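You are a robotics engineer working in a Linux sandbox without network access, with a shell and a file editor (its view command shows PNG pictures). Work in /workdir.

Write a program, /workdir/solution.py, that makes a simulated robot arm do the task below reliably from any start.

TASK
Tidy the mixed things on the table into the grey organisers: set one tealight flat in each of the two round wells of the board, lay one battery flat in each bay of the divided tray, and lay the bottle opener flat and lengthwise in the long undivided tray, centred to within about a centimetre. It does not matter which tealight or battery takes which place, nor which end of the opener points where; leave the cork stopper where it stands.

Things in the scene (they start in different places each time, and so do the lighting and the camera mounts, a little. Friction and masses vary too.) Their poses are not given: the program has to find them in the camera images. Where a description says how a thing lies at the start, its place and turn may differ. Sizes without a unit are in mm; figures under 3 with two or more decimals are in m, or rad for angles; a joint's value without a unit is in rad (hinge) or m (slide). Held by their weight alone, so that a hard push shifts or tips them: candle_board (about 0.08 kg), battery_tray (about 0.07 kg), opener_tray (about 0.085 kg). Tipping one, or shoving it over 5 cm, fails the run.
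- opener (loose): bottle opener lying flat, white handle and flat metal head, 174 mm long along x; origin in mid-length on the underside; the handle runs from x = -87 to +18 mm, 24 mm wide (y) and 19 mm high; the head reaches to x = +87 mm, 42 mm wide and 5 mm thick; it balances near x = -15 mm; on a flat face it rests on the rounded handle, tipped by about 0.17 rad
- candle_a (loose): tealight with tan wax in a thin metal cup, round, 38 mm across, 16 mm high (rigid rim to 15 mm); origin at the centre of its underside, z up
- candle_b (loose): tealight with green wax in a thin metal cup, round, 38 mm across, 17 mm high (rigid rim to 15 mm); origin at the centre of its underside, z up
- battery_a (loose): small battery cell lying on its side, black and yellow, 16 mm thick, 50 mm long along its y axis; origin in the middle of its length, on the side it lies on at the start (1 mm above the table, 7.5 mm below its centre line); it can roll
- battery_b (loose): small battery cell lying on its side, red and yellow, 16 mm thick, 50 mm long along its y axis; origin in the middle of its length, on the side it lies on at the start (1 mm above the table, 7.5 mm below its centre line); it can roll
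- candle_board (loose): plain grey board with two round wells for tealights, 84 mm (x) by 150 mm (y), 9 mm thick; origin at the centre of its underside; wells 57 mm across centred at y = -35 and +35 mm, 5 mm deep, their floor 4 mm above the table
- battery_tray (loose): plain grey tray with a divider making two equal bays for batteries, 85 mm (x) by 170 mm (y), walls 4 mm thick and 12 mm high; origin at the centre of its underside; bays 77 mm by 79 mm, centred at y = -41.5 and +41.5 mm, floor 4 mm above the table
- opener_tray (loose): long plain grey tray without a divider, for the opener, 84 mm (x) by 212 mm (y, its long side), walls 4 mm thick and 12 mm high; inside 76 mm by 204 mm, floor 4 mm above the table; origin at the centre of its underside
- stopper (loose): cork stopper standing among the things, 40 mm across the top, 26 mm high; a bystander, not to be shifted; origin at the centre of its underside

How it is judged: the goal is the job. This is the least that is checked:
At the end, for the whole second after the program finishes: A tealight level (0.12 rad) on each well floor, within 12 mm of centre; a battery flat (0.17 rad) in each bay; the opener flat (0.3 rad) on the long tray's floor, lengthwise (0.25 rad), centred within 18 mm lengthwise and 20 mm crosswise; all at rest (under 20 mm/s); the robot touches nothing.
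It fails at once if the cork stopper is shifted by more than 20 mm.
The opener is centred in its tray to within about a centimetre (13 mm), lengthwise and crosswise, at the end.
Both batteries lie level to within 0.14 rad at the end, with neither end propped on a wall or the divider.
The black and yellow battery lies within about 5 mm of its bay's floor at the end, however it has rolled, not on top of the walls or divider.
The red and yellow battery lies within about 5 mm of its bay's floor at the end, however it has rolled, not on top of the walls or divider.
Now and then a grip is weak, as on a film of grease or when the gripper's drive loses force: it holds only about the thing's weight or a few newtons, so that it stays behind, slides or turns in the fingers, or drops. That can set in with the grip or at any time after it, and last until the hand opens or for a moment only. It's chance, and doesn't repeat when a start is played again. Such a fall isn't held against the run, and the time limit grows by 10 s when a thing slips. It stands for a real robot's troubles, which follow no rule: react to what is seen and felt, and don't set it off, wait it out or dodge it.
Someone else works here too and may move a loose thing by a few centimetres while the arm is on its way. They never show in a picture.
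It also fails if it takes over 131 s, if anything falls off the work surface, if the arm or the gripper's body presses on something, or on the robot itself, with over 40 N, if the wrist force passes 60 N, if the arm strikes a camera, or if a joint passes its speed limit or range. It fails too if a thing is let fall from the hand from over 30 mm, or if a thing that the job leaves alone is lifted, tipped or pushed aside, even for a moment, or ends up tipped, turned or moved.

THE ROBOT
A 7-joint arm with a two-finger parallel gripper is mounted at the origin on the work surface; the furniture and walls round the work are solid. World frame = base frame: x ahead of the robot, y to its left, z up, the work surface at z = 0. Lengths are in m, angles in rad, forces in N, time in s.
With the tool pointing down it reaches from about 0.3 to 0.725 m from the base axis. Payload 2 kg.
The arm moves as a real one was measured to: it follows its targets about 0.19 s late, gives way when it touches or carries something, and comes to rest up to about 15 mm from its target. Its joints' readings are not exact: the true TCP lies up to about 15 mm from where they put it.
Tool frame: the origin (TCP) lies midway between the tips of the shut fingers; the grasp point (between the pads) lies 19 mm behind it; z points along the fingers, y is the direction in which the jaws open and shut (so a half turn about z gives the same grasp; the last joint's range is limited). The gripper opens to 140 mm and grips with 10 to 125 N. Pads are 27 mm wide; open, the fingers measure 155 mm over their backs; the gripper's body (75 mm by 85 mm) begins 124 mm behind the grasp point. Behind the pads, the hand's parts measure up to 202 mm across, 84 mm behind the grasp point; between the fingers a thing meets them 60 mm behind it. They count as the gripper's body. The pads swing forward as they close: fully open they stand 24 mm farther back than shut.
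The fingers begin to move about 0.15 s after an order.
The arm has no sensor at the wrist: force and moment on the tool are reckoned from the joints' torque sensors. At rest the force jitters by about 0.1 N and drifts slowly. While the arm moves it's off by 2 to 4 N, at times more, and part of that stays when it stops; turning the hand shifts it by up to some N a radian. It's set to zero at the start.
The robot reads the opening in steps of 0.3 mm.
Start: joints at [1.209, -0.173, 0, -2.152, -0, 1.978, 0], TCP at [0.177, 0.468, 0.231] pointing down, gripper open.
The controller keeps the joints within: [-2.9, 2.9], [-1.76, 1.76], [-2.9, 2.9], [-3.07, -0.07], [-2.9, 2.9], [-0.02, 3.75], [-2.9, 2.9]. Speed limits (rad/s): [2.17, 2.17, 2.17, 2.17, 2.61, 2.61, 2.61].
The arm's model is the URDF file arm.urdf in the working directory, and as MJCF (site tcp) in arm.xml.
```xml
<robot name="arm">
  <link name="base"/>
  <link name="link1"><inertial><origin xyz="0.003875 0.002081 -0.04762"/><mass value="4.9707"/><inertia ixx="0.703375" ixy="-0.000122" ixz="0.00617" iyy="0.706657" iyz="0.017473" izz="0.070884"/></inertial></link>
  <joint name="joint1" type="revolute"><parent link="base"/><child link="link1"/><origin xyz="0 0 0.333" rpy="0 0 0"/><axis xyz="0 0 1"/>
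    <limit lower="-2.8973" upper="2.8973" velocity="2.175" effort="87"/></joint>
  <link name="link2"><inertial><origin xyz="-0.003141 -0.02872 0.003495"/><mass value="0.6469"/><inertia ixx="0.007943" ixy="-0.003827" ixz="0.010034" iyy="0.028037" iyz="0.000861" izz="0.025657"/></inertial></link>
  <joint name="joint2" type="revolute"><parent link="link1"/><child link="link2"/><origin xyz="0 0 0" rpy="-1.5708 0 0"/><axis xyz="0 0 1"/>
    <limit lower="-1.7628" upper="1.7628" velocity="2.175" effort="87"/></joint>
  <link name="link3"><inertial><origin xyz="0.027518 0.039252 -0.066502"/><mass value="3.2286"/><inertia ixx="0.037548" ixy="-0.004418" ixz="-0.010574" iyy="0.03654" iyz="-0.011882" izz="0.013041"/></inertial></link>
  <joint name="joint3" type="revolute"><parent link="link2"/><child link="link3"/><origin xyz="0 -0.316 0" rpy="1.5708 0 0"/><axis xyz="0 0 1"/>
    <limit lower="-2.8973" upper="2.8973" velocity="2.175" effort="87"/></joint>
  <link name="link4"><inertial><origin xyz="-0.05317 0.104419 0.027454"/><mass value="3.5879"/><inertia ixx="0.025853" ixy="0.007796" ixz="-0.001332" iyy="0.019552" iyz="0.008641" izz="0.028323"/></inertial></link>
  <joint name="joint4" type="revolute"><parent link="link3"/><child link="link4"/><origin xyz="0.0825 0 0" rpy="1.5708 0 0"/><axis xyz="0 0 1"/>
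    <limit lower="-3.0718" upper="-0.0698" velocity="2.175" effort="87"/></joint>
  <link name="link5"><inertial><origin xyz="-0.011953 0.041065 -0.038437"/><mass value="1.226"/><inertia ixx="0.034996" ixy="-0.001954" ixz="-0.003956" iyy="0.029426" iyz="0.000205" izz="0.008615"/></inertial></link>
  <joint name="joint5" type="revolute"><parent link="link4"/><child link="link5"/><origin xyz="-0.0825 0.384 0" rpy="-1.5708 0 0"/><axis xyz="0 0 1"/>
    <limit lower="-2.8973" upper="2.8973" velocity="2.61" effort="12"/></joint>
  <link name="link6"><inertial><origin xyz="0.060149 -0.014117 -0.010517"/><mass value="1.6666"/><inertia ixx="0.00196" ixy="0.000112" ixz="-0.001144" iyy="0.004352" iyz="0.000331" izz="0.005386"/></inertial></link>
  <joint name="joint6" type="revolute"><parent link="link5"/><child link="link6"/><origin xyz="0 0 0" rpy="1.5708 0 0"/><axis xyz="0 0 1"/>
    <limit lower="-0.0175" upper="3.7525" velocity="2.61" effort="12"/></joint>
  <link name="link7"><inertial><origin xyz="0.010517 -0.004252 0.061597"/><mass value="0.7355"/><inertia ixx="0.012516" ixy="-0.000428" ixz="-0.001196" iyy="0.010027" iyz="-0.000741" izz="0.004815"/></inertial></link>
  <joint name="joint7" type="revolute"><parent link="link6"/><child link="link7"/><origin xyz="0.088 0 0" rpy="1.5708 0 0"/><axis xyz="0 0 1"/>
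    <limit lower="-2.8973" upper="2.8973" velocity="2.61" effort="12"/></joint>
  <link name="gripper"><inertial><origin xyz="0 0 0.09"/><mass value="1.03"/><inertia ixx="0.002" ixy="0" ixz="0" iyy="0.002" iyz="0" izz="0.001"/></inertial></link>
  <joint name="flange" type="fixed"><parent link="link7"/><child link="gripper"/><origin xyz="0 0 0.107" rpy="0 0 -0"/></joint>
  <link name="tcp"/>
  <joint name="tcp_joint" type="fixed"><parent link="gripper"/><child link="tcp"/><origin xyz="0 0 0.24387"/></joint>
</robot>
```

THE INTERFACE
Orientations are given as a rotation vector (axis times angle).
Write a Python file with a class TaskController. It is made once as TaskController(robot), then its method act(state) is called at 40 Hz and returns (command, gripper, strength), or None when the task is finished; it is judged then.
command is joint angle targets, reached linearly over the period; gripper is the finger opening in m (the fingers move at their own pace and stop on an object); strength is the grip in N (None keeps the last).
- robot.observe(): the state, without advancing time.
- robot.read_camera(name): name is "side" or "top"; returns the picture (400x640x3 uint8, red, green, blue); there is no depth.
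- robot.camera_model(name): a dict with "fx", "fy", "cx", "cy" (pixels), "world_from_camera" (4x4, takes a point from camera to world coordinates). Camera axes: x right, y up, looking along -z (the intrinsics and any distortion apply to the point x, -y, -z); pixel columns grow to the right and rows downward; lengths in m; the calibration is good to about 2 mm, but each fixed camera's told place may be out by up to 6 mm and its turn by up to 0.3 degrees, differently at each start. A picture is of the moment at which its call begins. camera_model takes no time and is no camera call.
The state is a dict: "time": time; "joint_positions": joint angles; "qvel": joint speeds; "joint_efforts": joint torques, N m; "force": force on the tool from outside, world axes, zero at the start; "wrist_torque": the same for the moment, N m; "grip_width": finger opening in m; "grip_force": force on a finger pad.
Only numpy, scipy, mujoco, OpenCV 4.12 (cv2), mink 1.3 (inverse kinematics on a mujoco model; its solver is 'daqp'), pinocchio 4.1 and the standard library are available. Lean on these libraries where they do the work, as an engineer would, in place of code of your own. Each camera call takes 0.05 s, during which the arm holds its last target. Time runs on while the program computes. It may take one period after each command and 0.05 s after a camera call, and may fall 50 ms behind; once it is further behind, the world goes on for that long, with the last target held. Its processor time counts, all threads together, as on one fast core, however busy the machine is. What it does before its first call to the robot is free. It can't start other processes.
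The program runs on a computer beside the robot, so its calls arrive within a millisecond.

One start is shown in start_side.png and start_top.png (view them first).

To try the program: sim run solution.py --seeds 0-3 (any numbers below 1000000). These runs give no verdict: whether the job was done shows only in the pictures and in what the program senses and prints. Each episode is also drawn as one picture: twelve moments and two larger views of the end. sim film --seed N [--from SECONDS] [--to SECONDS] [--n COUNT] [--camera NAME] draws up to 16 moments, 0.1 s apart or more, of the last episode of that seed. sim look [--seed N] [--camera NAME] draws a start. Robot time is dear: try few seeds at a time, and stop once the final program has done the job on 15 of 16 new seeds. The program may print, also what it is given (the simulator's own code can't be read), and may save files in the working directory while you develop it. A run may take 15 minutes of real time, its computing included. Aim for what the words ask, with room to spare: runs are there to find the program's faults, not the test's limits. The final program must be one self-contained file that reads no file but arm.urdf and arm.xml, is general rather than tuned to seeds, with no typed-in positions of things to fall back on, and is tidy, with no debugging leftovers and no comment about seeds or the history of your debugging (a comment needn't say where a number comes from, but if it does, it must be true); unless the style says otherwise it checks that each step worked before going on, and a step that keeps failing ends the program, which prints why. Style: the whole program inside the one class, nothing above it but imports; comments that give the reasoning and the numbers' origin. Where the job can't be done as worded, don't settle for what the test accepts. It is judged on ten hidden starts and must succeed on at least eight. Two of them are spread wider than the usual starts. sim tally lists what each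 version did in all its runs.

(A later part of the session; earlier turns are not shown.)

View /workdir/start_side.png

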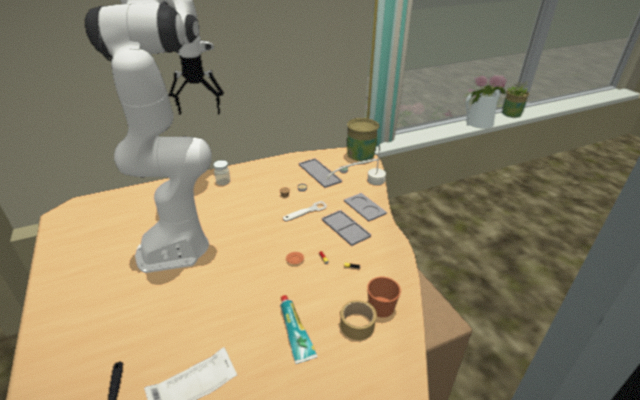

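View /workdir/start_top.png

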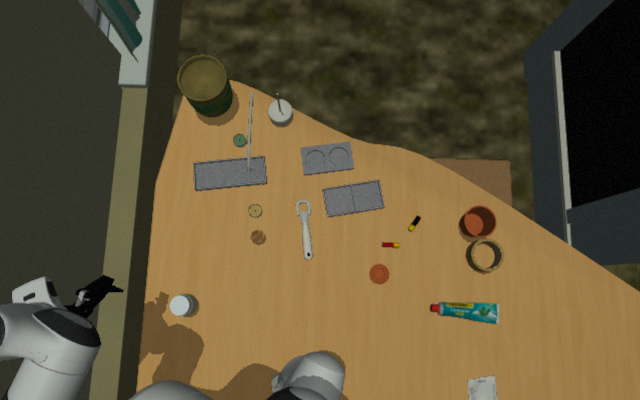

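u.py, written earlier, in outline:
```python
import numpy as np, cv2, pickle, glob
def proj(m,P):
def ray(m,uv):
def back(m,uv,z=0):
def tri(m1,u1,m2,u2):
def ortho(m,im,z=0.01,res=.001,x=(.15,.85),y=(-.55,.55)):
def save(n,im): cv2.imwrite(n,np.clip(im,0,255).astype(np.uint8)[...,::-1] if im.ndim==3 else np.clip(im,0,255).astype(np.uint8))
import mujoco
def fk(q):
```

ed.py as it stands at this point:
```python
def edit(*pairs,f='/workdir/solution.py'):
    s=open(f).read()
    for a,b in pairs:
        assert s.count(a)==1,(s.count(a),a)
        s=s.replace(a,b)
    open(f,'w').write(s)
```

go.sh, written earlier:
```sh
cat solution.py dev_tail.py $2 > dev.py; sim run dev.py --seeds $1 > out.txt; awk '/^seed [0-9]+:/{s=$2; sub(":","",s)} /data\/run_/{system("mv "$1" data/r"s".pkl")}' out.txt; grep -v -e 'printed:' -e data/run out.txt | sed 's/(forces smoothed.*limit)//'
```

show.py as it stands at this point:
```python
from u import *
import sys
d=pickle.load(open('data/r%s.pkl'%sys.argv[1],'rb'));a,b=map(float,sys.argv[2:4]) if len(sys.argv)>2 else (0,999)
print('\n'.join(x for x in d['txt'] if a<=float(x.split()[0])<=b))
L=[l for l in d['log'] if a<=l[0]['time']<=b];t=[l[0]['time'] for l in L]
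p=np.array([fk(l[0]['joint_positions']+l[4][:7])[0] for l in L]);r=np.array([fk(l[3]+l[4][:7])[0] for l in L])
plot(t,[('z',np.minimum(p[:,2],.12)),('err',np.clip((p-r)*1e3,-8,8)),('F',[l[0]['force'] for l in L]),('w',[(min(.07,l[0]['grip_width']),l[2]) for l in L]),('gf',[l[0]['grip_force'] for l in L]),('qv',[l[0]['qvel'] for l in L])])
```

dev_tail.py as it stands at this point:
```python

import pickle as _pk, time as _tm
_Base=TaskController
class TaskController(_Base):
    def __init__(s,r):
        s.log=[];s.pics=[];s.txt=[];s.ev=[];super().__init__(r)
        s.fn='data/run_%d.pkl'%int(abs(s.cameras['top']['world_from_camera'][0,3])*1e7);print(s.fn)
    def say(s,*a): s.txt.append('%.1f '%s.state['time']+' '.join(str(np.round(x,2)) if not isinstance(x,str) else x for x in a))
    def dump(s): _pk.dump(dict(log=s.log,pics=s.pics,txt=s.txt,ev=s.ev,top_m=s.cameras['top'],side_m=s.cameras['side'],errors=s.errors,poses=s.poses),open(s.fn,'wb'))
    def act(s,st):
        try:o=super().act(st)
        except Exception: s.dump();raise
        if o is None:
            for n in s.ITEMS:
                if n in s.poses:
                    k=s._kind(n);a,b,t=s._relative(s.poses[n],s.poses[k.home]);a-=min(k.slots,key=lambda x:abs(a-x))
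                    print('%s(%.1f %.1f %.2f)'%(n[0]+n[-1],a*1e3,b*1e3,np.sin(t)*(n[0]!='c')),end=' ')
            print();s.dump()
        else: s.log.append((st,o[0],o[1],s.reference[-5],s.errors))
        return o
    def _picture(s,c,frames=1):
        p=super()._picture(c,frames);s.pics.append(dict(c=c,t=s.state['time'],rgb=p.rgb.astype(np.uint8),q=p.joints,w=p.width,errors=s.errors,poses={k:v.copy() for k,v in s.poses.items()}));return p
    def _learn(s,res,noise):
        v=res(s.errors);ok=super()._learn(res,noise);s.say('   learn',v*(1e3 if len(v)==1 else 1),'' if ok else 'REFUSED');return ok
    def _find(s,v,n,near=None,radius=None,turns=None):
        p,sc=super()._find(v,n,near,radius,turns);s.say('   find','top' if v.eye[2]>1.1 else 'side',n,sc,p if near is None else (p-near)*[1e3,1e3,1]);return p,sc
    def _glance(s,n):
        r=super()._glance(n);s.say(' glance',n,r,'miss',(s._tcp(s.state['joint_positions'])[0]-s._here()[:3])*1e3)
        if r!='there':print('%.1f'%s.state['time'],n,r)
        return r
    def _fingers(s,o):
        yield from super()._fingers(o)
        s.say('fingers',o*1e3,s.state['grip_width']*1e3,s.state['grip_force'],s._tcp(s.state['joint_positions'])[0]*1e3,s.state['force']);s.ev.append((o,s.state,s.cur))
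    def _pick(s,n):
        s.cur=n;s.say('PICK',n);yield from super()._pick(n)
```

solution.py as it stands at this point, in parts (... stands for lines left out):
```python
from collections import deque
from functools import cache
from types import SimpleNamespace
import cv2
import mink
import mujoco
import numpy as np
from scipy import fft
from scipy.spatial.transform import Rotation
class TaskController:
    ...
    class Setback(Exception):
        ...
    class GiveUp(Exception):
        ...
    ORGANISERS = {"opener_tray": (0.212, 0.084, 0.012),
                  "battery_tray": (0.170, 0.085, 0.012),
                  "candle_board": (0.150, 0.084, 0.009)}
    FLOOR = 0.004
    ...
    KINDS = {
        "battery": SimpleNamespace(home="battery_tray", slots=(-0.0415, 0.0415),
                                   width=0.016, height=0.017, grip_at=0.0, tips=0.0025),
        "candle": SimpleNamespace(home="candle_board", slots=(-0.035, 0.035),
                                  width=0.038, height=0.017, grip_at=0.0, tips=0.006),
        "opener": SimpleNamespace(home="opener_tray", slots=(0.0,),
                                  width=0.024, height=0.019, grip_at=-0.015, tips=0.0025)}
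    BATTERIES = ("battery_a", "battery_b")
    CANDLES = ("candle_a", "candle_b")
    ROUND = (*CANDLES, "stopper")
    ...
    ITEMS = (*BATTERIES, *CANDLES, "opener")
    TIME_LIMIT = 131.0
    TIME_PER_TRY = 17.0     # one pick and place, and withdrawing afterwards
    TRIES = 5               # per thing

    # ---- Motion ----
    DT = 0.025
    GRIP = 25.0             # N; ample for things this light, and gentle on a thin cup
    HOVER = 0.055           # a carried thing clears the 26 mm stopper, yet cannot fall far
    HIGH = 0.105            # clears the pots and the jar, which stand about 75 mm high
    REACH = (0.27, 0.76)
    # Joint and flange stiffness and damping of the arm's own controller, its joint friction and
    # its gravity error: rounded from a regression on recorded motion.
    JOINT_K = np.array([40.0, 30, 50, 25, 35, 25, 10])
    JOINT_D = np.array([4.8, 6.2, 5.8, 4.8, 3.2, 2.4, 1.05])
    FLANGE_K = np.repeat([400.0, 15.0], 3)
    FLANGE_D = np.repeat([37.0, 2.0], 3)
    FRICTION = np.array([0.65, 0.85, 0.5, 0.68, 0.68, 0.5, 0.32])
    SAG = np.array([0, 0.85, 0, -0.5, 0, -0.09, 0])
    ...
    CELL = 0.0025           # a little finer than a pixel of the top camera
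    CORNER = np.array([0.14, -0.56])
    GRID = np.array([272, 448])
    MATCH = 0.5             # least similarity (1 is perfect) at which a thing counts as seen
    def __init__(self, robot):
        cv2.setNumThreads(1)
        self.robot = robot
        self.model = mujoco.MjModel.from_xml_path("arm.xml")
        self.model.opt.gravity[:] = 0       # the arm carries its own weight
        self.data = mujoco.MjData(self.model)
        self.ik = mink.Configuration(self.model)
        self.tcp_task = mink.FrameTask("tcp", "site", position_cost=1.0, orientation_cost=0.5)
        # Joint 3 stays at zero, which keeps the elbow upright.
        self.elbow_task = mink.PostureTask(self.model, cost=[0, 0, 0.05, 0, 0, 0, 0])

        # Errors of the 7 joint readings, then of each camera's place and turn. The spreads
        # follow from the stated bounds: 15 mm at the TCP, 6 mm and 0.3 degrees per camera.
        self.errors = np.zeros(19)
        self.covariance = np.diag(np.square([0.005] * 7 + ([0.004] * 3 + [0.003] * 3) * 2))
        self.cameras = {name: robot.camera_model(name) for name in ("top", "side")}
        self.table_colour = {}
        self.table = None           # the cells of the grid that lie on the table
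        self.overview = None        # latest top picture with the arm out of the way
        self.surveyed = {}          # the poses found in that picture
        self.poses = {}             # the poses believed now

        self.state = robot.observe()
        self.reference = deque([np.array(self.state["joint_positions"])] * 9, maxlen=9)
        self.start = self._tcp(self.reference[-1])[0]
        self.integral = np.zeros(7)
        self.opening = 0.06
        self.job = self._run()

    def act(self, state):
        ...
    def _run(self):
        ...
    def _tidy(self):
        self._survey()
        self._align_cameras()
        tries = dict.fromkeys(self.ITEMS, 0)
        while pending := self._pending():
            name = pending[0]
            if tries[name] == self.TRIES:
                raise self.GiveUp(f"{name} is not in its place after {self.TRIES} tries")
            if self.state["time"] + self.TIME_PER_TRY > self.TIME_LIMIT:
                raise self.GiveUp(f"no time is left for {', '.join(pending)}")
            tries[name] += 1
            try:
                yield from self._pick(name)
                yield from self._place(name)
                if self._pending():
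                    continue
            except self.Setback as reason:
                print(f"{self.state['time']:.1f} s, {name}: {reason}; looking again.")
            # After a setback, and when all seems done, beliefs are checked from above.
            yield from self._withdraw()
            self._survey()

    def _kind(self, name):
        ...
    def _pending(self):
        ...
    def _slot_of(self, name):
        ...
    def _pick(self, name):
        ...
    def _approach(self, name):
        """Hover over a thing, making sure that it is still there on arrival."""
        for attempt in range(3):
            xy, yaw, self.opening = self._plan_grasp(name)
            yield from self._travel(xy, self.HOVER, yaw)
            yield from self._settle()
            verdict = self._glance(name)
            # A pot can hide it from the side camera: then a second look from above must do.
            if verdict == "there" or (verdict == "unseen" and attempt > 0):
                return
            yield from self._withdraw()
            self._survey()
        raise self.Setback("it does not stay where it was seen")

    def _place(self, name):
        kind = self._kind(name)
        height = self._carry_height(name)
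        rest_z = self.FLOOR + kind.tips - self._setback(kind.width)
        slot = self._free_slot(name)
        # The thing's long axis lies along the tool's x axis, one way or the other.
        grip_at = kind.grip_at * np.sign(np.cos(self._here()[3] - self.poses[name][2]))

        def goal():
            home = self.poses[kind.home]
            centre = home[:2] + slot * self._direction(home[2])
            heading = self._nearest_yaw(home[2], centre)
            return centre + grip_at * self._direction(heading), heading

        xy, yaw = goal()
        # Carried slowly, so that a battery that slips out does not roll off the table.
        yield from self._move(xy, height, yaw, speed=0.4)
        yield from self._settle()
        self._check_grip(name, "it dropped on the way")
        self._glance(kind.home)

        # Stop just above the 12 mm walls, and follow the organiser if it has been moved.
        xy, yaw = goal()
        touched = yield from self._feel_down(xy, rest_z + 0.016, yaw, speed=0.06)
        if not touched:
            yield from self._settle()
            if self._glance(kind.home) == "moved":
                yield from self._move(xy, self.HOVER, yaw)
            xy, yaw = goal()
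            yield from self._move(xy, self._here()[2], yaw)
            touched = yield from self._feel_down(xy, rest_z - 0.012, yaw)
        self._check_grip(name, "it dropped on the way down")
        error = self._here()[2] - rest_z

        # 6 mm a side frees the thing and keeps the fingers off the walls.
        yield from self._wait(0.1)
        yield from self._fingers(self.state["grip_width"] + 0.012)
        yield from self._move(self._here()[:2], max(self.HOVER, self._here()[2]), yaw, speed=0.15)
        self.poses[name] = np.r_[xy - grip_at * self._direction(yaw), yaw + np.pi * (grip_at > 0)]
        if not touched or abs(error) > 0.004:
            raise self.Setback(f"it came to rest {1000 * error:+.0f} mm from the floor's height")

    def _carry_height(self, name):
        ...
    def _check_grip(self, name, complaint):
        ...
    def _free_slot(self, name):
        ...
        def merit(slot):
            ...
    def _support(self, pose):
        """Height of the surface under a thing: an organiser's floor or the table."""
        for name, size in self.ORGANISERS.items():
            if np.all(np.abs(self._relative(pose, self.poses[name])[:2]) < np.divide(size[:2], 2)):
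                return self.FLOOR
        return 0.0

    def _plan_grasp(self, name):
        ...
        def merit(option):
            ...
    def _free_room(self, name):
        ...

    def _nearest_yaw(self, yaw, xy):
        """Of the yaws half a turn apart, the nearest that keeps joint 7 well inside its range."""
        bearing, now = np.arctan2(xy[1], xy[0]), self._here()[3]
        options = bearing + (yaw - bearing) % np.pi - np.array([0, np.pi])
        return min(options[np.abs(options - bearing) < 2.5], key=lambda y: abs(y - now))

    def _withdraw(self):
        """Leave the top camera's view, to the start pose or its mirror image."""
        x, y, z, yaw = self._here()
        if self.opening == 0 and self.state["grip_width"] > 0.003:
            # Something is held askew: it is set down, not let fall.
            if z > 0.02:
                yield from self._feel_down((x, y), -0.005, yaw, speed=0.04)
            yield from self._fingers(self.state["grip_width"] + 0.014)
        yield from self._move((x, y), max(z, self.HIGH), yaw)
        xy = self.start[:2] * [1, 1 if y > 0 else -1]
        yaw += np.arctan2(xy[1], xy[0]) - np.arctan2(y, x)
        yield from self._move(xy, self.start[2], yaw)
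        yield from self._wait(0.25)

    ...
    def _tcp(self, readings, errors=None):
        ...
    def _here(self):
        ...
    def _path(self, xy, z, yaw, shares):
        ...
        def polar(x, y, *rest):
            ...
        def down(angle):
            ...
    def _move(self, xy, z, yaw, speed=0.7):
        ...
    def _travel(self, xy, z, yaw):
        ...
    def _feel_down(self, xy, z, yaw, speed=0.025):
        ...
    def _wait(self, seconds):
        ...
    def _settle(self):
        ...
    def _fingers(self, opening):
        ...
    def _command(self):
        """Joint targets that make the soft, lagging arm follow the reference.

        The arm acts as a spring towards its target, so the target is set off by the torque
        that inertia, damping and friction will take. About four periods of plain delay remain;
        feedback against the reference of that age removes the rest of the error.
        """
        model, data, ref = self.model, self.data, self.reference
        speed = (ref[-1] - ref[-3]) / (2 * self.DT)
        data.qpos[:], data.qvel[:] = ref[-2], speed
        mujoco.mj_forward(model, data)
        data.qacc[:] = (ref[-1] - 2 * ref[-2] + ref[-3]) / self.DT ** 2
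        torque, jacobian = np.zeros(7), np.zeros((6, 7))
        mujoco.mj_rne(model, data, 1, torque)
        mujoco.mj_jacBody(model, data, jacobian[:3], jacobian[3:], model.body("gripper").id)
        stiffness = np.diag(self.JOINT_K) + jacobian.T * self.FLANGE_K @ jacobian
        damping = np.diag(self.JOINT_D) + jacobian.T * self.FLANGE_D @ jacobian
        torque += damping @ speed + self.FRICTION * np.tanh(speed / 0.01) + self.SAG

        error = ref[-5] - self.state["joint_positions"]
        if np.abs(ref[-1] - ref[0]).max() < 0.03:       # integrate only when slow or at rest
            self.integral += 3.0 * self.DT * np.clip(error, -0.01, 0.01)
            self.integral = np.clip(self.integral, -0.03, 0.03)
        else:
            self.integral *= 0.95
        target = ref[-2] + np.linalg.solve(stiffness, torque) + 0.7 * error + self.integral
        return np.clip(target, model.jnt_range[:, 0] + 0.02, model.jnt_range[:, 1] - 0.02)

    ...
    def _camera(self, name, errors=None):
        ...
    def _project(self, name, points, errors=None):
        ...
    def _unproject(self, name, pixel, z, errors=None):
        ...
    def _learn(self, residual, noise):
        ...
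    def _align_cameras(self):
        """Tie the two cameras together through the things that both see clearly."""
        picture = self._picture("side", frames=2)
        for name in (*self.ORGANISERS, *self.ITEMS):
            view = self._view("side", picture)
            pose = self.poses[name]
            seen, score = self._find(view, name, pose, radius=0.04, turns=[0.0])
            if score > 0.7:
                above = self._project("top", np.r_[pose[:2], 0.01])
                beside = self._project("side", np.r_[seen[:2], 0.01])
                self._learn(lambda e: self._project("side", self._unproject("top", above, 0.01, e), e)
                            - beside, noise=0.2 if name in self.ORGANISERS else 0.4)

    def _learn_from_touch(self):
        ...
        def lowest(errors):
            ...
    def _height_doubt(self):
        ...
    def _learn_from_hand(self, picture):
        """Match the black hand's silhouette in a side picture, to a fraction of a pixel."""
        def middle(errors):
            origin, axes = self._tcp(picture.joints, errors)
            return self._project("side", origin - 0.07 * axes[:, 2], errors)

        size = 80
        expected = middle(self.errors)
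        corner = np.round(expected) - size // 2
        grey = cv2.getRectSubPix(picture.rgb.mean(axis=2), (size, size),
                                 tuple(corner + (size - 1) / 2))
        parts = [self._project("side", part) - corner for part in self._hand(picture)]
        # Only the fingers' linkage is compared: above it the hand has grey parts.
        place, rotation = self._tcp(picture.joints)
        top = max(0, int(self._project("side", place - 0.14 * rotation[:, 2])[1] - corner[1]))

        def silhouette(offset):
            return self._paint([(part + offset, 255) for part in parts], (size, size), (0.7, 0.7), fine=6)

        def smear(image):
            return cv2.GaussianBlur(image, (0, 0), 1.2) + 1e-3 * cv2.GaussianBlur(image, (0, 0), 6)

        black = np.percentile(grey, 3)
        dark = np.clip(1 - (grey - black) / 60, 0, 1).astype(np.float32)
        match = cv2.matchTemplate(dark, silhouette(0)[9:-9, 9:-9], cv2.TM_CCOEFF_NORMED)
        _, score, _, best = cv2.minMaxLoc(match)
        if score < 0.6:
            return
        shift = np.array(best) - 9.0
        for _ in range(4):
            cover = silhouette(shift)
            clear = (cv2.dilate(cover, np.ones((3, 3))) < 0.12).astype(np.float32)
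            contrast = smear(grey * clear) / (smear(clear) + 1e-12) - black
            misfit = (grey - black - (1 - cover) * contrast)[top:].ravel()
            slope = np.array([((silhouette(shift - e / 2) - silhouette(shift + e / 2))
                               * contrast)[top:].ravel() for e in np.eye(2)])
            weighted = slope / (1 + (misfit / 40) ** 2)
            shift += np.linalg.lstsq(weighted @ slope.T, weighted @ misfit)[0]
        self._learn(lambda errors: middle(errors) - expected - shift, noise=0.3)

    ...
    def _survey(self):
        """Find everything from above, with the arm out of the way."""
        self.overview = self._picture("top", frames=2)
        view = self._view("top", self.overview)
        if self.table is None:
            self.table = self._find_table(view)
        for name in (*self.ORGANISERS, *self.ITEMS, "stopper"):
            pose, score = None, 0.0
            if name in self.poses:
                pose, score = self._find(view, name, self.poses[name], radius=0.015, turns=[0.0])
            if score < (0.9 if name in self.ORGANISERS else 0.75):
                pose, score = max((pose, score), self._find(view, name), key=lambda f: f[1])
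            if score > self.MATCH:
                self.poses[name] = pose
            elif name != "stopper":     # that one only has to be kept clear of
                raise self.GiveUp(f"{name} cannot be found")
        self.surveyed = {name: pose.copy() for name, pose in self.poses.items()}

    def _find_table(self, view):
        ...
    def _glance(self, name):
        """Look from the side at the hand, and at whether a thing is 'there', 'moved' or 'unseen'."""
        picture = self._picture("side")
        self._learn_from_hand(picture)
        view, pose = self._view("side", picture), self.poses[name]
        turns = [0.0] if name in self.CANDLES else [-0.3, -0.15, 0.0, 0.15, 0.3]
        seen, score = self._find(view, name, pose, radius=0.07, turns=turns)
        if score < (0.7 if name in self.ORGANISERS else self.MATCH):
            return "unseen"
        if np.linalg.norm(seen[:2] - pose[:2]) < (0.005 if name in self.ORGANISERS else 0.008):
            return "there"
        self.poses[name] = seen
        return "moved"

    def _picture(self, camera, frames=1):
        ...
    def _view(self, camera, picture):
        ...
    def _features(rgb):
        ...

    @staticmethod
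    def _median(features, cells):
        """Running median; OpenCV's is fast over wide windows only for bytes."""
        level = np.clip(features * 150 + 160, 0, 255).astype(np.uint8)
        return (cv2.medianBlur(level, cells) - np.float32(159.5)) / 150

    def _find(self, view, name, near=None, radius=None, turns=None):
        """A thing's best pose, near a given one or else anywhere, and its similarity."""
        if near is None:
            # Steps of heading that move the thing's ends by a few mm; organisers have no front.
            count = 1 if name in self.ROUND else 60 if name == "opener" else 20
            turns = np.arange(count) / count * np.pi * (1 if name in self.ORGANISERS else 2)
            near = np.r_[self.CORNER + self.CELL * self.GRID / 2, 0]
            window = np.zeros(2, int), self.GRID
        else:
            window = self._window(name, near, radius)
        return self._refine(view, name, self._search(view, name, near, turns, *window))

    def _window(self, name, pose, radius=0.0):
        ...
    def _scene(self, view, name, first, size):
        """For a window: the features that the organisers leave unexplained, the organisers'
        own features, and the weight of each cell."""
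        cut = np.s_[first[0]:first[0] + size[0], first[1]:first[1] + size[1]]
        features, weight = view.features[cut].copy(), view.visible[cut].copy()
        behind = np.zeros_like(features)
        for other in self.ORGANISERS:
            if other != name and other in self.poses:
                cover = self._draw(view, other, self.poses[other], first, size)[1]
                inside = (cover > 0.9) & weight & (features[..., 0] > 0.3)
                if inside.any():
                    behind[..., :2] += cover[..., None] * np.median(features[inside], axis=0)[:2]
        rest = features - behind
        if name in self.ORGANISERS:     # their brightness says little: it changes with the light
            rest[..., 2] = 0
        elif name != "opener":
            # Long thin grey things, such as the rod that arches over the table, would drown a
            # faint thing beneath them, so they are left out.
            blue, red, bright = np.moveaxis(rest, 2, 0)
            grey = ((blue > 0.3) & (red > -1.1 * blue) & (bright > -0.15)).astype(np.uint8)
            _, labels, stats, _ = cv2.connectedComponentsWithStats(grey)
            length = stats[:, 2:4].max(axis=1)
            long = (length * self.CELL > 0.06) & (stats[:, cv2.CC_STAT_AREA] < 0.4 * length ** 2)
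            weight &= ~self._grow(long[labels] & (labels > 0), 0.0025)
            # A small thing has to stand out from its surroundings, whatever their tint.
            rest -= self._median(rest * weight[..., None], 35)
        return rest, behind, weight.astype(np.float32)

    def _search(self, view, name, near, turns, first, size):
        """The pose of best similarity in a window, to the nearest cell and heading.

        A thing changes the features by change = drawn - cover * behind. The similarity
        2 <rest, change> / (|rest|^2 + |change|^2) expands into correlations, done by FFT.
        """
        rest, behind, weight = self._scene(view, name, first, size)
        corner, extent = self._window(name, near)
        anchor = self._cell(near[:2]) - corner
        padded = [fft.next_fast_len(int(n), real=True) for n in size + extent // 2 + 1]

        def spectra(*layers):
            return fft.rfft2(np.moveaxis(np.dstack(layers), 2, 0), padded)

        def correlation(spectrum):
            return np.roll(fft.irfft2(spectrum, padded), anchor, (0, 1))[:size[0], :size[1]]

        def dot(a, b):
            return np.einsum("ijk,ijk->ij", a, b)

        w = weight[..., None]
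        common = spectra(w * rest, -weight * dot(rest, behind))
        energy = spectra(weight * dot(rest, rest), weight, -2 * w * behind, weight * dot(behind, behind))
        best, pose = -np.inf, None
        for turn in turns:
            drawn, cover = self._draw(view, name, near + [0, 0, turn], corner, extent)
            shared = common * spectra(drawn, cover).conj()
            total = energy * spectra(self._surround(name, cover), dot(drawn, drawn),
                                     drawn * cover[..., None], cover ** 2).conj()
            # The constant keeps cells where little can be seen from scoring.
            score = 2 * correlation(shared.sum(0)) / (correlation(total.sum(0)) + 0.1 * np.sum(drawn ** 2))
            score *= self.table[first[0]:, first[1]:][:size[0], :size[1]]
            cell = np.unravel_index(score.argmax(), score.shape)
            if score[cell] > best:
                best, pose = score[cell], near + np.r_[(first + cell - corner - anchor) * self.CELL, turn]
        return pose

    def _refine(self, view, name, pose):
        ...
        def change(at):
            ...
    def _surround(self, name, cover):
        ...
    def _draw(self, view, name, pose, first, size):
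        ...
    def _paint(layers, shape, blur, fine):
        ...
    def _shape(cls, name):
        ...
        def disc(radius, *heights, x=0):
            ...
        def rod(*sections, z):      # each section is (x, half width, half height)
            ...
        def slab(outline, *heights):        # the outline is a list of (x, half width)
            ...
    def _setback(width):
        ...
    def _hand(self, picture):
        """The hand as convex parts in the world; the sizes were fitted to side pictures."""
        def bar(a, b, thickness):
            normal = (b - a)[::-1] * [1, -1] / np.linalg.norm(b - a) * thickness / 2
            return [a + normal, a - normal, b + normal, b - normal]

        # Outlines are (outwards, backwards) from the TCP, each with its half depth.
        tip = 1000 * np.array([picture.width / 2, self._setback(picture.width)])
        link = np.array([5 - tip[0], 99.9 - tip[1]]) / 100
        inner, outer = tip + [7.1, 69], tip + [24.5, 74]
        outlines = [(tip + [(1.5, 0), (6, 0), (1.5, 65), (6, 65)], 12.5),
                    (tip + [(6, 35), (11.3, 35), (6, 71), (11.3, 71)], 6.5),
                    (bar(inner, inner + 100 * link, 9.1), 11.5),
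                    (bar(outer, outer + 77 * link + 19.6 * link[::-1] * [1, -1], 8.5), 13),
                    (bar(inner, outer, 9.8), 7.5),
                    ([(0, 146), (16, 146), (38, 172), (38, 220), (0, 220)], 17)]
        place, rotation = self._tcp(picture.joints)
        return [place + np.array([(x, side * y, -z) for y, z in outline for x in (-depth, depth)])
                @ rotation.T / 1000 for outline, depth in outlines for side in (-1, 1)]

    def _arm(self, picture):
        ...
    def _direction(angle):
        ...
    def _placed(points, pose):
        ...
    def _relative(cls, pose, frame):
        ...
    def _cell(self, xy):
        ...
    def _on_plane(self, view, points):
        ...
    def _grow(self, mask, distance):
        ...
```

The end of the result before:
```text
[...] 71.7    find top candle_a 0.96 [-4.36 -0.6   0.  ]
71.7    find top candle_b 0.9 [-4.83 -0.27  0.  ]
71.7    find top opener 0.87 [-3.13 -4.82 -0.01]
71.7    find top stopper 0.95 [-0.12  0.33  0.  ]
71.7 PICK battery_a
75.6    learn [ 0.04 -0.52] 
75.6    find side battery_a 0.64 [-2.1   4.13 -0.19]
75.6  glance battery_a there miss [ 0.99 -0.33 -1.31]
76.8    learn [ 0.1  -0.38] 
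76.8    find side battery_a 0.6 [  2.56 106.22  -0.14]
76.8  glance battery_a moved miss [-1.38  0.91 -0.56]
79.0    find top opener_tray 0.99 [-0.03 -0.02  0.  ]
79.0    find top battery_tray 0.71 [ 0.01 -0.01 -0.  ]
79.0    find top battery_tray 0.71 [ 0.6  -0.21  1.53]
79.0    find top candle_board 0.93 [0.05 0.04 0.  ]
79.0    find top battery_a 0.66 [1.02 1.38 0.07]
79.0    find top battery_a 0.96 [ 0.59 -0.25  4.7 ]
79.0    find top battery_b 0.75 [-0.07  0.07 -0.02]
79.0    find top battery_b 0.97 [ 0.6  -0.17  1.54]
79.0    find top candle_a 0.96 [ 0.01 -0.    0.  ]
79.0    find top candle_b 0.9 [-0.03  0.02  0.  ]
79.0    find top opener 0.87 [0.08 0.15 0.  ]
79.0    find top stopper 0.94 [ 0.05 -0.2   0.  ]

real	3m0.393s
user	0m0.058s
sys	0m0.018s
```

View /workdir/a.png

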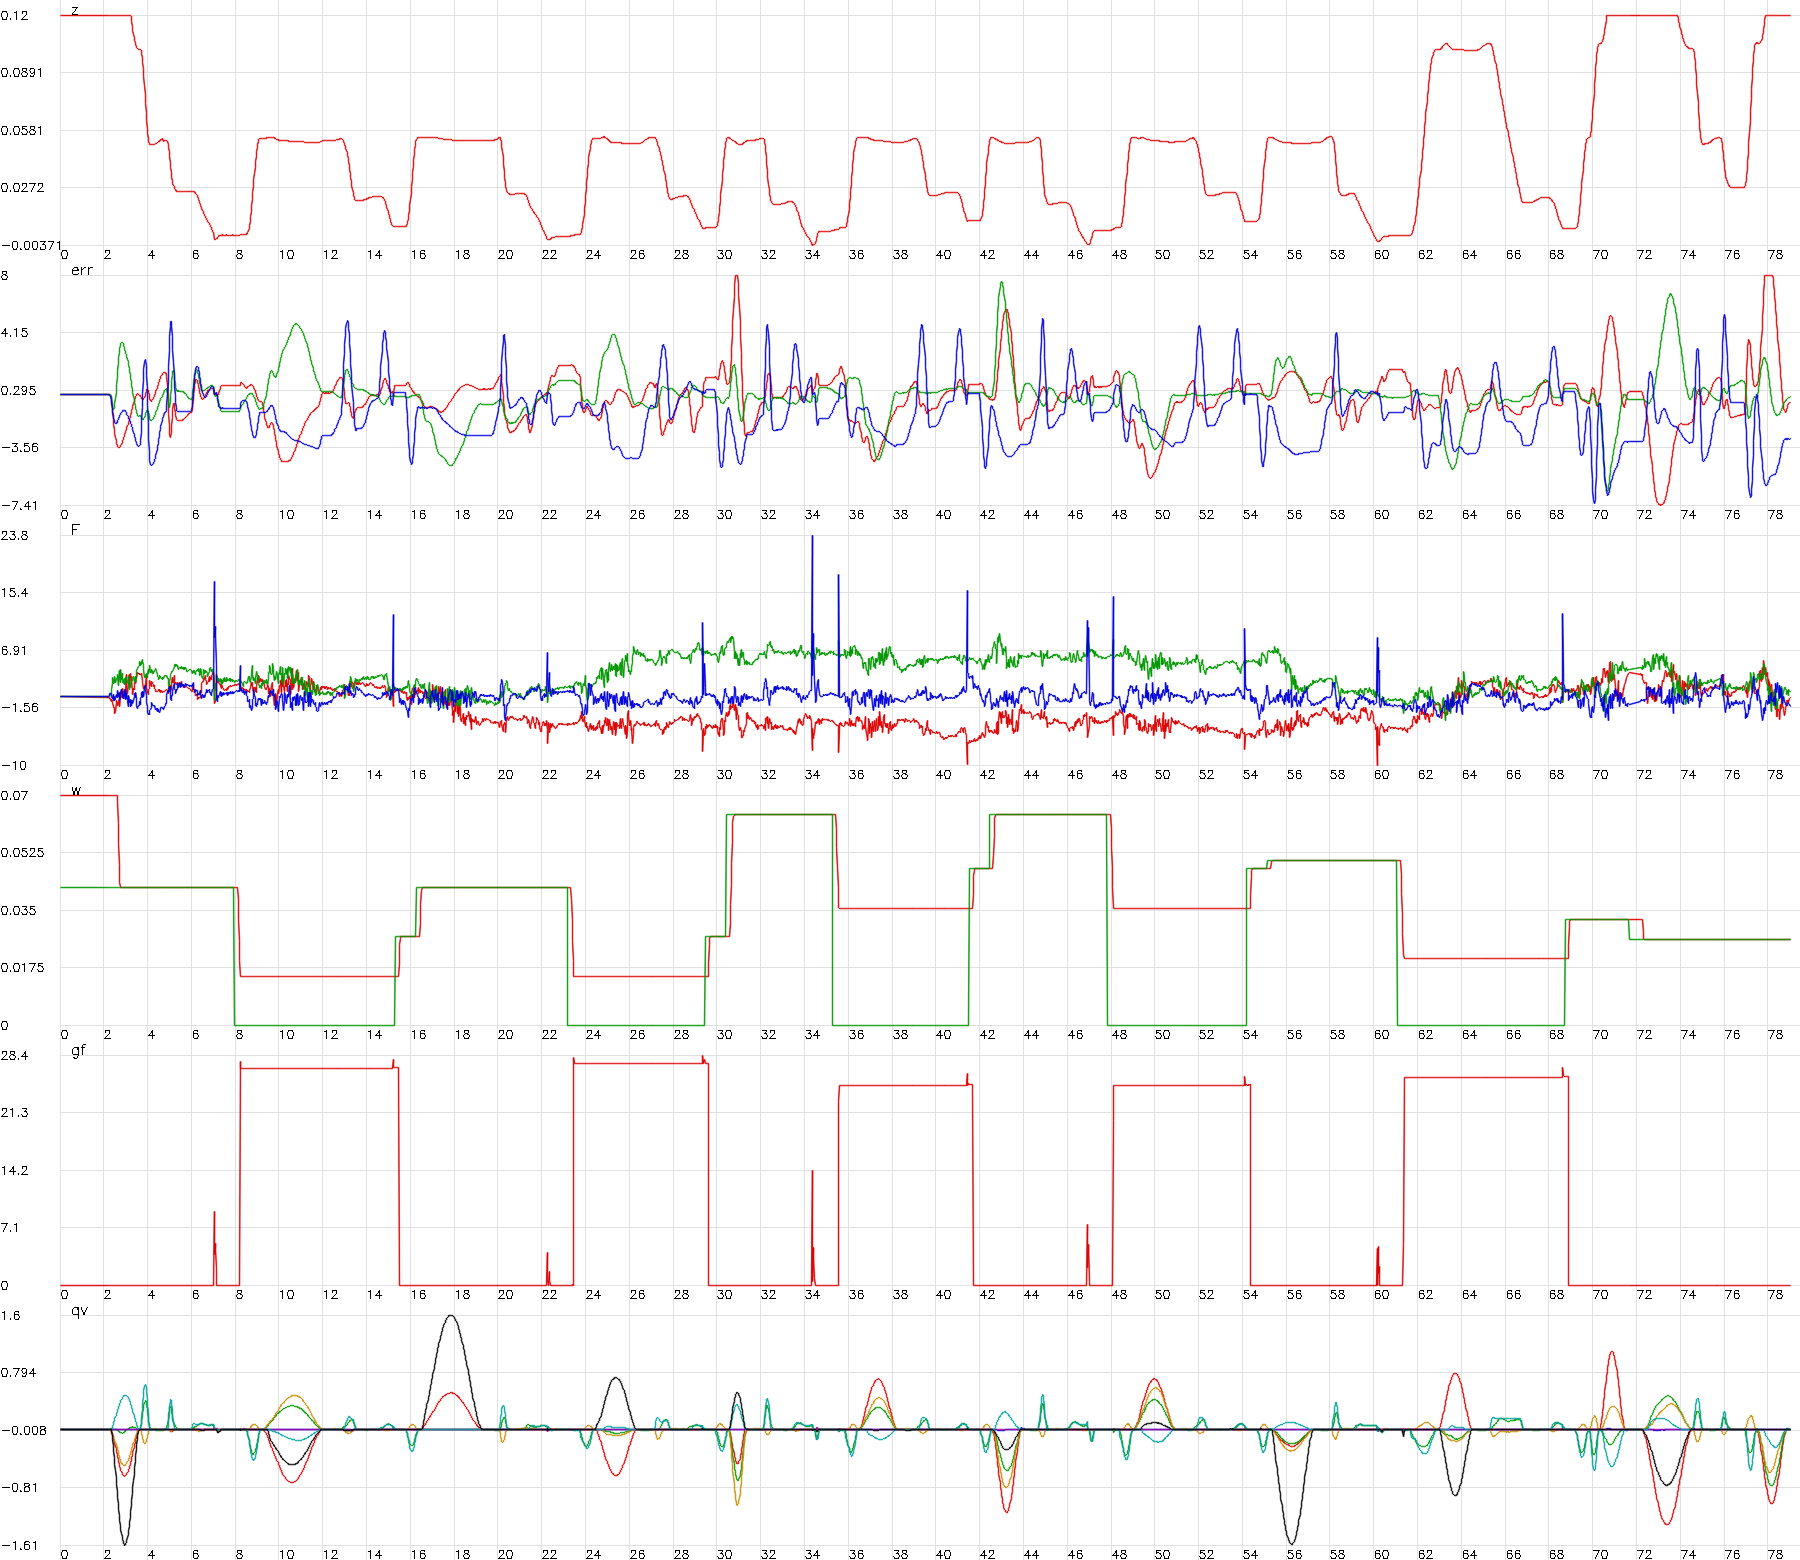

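```bash
cd /workdir; cat > ov.py <<'E'
from u import *
import sys,solution
from types import SimpleNamespace as NS
class R:
    def __init__(s,d):s.d=d
    def observe(s):return s.d['log'][0][0]
    def camera_model(s,n):return s.d[n+'_m']
def load(seed):
    d=pickle.load(open('data/r%s.pkl'%seed,'rb'));c=solution.TaskController(R(d))
    for k in d['pics']:k['p']=NS(rgb=k['rgb'].astype(np.float32),joints=k['q'],width=k['w'])
    c.table=c._find_table(c._view('top',d['pics'][0]['p']));c._view('side',d['pics'][1]['p'])
    return d,c
if __name__=='__main__':
  d,c=load(sys.argv[1]);out=[]
  for t in sys.argv[2:]:
    k=min(d['pics'],key=lambda k:abs(k['t']-float(t)));c.errors=k['errors'];cam=k['c']
    S,W,H=(8,80,60) if cam=='side' else (2,320,240)
    o=np.round(c._project(cam,c._tcp(k['q'])[0] if cam=='side' else np.array([.5,0,0]))).astype(int)-[W//2,H*6//10]
    im=cv2.resize(k['rgb'][o[1]:o[1]+H,o[0]:o[0]+W],None,fx=S,fy=S,interpolation=cv2.INTER_CUBIC)
    P=c._hand(k['p'])[:2]+[c._placed(p,po) for n,po in k['poses'].items() for p,_ in c._shape(n)[-1:]]
    for p in P:cv2.polylines(im,[cv2.convexHull(((c._project(cam,p)-o+.5)*S-.5).round().astype(np.int32))],True,(255,0,0))
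    cv2.putText(im,'%.1f'%k['t'],(5,20),0,.7,(255,255,255));out.append(im)
  while len(out)%3:out.append(0*out[0])
  save('a.png',np.vstack([np.hstack(out[i:i+3]) for i in range(0,len(out),3)]));print(d['errors'])
E
python3 ov.py 1 33.1 40.4 53 67.5 75.6 79
```

View /workdir/a.png

View /workdir/pics/film_26_1.png

```text
[ 0.0026  0.0074  0.0027 -0.0042  0.0011 -0.002   0.      0.0016 -0.0064 -0.0005 -0.0049 -0.0012 -0.0004 -0.0012 -0.001   0.0004  0.0009  0.0005  0.0012]
```

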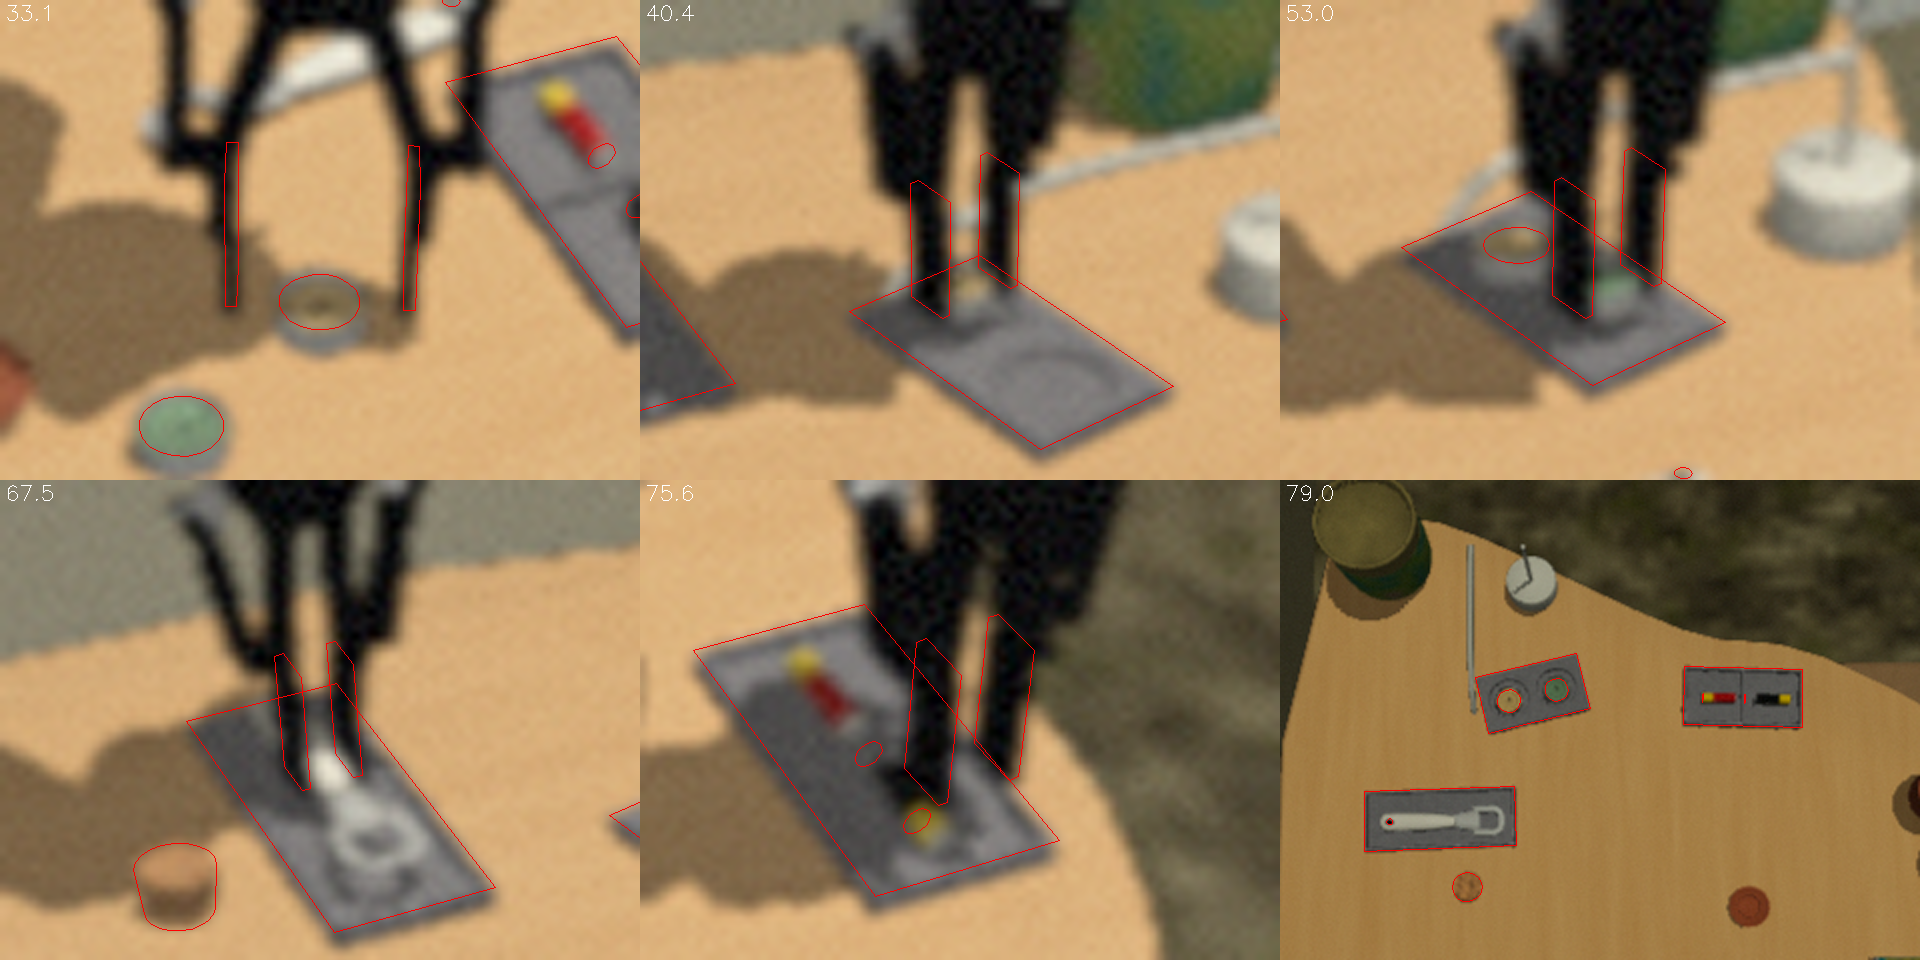

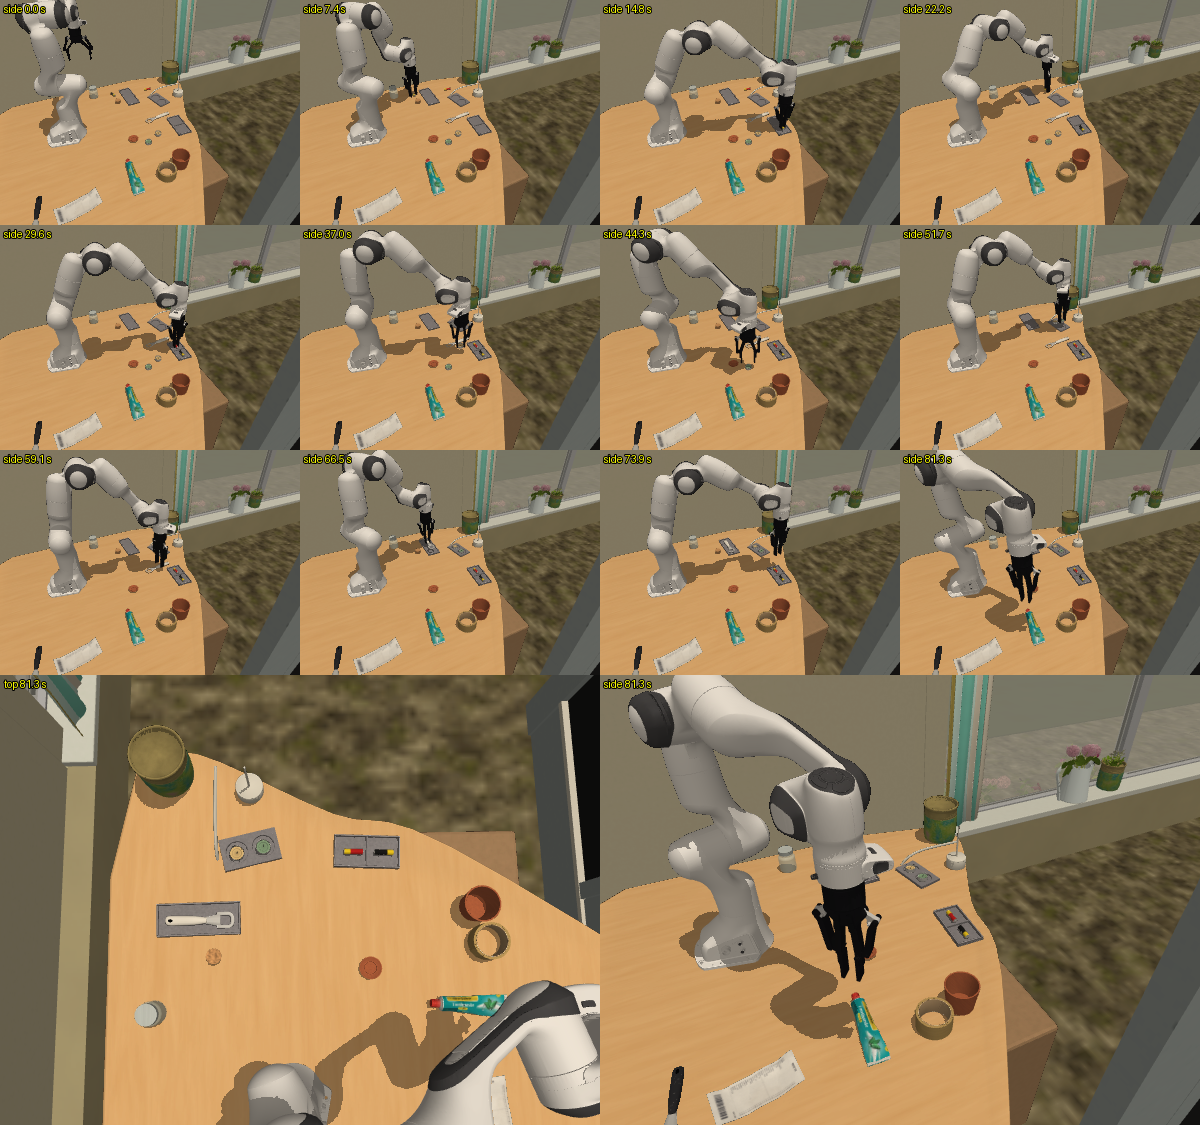

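```bash
cd /workdir; python3 - <<'E'
from ed import edit
edit(("np.tanh(speed / 0.01) + self.SAG","np.tanh(speed / 0.01) - self.SAG"),
("tip + [7.1, 69], tip + [24.5, 74]","tip + [7.1, 73.5], tip + [24.5, 78.5]"),
("(1.5, 65), (6, 65)]","(1.5, 69), (6, 69)]"),("[(6, 35), (11.3, 35), (6, 71), (11.3, 71)]","[(6, 39), (11.3, 39), (6, 75.5), (11.3, 75.5)]"),
("[(0, 146), (16, 146), (38, 172),","[(0, 150.5), (16, 150.5), (38, 176.5),"),
("place - 0.14 * rotation","place - 0.145 * rotation"),
('''        grip_at = kind.grip_at * np.sign(np.cos(self._here()[3] - self.poses[name][2]))
''','''        flip = np.pi * (np.cos(self._here()[3] - self.poses[name][2]) < 0)
'''),
("return centre + grip_at * self._direction(heading), heading","return centre + kind.grip_at * self._direction(heading + flip), heading"),
("np.r_[xy - grip_at * self._direction(yaw), yaw + np.pi * (grip_at > 0)]","np.r_[xy - kind.grip_at * self._direction(yaw + flip), yaw + flip]"),
('''        self._glance(kind.home)

        # Stop just above the 12 mm walls, and follow the organiser if it has been moved.
        xy, yaw = goal()
''','''        if self._glance(kind.home) == "moved":
            xy, yaw = goal()
            yield from self._move(xy, height, yaw, speed=0.2)

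        # Stop just above the 12 mm walls for a last look and correction.
'''),
('''        if name in self.ORGANISERS:     # their brightness says little: it changes with the light
            rest[..., 2] = 0
''','''        if name in self.ORGANISERS:
            # Only greyness counts: not the colours of their contents, nor their brightness.
            rest = np.clip(rest, np.float32([0, -0.7, 0]), np.float32([0.9, 0, 0]))
'''),
('''        turns = [0.0] if name in self.CANDLES else [-0.3, -0.15, 0.0, 0.15, 0.3]
        seen, score = self._find(view, name, pose, radius=0.07, turns=turns)
        if score < (0.7 if name in self.ORGANISERS else self.MATCH):
            return "unseen"
        if np.linalg.norm(seen[:2] - pose[:2]) < (0.005 if name in self.ORGANISERS else 0.008):
            return "there"
''','''        turns = [0.0] if name in self.CANDLES else np.linspace(-0.45, 0.45, 7)
        seen, score = max(self._refine(view, name, pose),
                          self._find(view, name, pose, radius=0.07, turns=turns), key=lambda f: f[1])
        # The side camera judges depth about half as well as sideways, and large things best.
        sight = pose[:2] - view.eye[:2]
        depth, sideways, _ = self._relative(seen, np.r_[pose[:2], np.arctan2(sight[1], sight[0])])
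        slack, swivel = (0.003, 0.06) if name in (*self.ORGANISERS, "opener") else (0.005, 0.35)
        if np.hypot(depth / 2, sideways) < slack and abs(seen[2] - pose[2]) < swivel:
            return "there" if score > self.MATCH else "unseen"
        if score < 0.7:
            return "unseen"
'''),
('''            window = np.zeros(2, int), self.GRID
        else:
            window = self._window(name, near, radius)
        return self._refine(view, name, self._search(view, name, near, turns, *window))''','''        return self._refine(view, name, self._search(view, name, near, radius, turns))'''),
("near=None, radius=None, turns=None","near=None, radius=1.0, turns=(0.0,)"),
("def _search(self, view, name, near, turns, first, size):","def _search(self, view, name, near, radius, turns):"),
("similarity in a window, to","similarity within a radius, to"),
('''        rest, behind, weight = self._scene(view, name, first, size)
        corner''','''        first, size = self._window(name, near, radius)
        rest, behind, weight = self._scene(view, name, first, size)
        cells = np.moveaxis(np.indices(size), 0, 2) + first
        allowed = self.table[cells[..., 0], cells[..., 1]]
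        allowed &= np.linalg.norm(self.CORNER + self.CELL * cells - near[:2], axis=2) < radius
        corner'''),
("score *= self.table[first[0]:, first[1]:][:size[0], :size[1]]","score[~allowed] = -1"),
("radius=0.04, turns=[0.0]","radius=0.04"),
('''            pose, score = None, 0.0
            if name in self.poses:
                pose, score = self._find(view, name, self.poses[name], radius=0.015, turns=[0.0])
            if score < (0.9 if name in self.ORGANISERS else 0.75):
''','''            pose, score = None, 0.0
            if name in self.poses:
                pose, score = self._find(view, name, self.poses[name], radius=0.015)
            # Wrong fits of a small thing score up to about 0.82, of an organiser up to 0.88.
            if score < (0.92 if name in self.ORGANISERS else 0.85):
'''),
('''                raise self.GiveUp(f"{name} cannot be found")
        self.surveyed = {name: pose.copy() for name, pose in self.poses.items()}
''','''                missing.append(name)
        self.surveyed = {name: pose.copy() for name, pose in self.poses.items()}
        return missing
'''),
('''self._find_table(view)
        for''','''self._find_table(view)
        missing = []
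        for'''),
("with the arm out of the way.\"\"\"","with the arm out of the way; lists what is missing.\"\"\""),
('''        self._survey()
        self._align_cameras()''','''        if self._survey():
            yield from self._look_from_above()
        self._align_cameras()'''),
('''            yield from self._withdraw()
            self._survey()

''','''            yield from self._look_from_above()

'''),
('''            yield from self._withdraw()
            self._survey()
        raise''','''            yield from self._look_from_above()
        raise'''),
('''    def _withdraw(self):
        """Leave the top camera's view, to the start pose or its mirror image."""''','''    def _look_from_above(self):
        """Swing the arm to the nearer side for a survey; to the other if it hides something."""'''),
('''        xy = self.start[:2] * [1, 1 if y > 0 else -1]
        yaw += np.arctan2(xy[1], xy[0]) - np.arctan2(y, x)
        yield from self._move(xy, self.start[2], yaw)
        yield from self._wait(0.25)
''','''        now = np.arctan2(y, x)
        for bearing in sorted(self.ASIDE, key=lambda b: abs(b - now)):
            yield from self._move(0.5 * self._direction(bearing), 0.23, yaw + bearing - now)
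            yield from self._wait(0.25)
            if not (missing := self._survey()):
                return
        raise self.GiveUp(f"cannot find {', '.join(missing)}")
'''),
("        self.start = self._tcp(self.reference[-1])[0]\n",""),
("    REACH = (0.27, 0.76)\n","    REACH = (0.27, 0.76)\n    ASIDE = (1.2, -1.35)    # bearings at which the arm, posed as at the start, hides no work\n"),
("""        for name, size in self.ORGANISERS.items():
            if np.all(np.abs(self._relative(pose, self.poses[name])[:2]) < np.divide(size[:2], 2)):""","""        for name in self.ORGANISERS.keys() & self.poses.keys():
            off = np.abs(self._relative(pose, self.poses[name])[:2])
            if np.all(2 * off < self.ORGANISERS[name][:2]):"""))
edit(("radius=None,turns=None","radius=1.,turns=(0.,)"),f='dev_tail.py')
E
time sh go.sh 2-5
```

```text
seed 2: ran (74.39 s, 3.04 s of it while the program computed)
  peaks : {'wrist_N': 11.29, 'joint_speed': 0.62}; upsets: ['candle_a was moved 19 mm at 4.3 s']
    7.7 battery_a unseen
    31.9 candle_a moved
    Done: all five things were seen in their places.
    ba(-3.1 0.8 0.05) bb(-2.4 -0.4 0.04) ca(4.6 -2.7 0.00) cb(-2.1 0.7 0.00) or(1.8 -5.0 -0.03) 
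seed 3: ran (68.66 s, 3.51 s of it while the program computed)
  peaks : {'wrist_N': 10.38, 'joint_speed': 0.71}; upsets: ['candle_a was moved 25 mm at 4.1 s']
    19.1 battery_b unseen
    31.2 candle_a moved
    48.1 candle_b unseen
    53.3 candle_b unseen
    54.4 candle_b unseen
    64.1 s, candle_b: it came to rest -6 mm from the floor's height; looking again.
    Giving up: candle_a lies out of reach.
    ba(-2.8 0.2 0.02) bb(2.7 0.3 0.06) ca(31.3 38.2 0.00) cb(-589.3 256.2 0.00) or(-118.1 156.6 0.30) 
seed 4: ran (67.8 s, 3.08 s of it while the program computed)
  peaks : {'wrist_N': 10.29, 'joint_speed': 0.73}
    18.3 battery_b unseen
    Giving up: opener lies out of reach.
    ba(1.3 -0.4 0.03) bb(0.3 0.5 0.00) ca(-0.5 0.8 -0.00) cb(-0.6 0.4 -0.00) or(334.6 -213.6 -0.99) 
seed 5: ran (75.91 s, 2.98 s of it while the program computed)
  peaks : {'wrist_N': 13.24, 'joint_speed': 0.64}
    31.6 s, battery_b: it came to rest -12 mm from the floor's height; looking again.
    Giving up: opener lies out of reach.
    ba(0.2 -1.5 0.01) bb(6.3 -6.0 -0.06) ca(-2.9 -0.7 0.00) cb(-1.4 -1.1 0.00) or(94.7 -155.9 -0.94) 
seed 2 drawn, picture: /workdir/pics/film_30_2.png
seed 3 drawn, picture: /workdir/pics/film_30_3.png
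seed 4 drawn, picture: /workdir/pics/film_30_4.png
seed 5 drawn, picture: /workdir/pics/film_30_5.png
4 run

real	3m24.672s
user	0m0.063s
sys	0m0.031s
```

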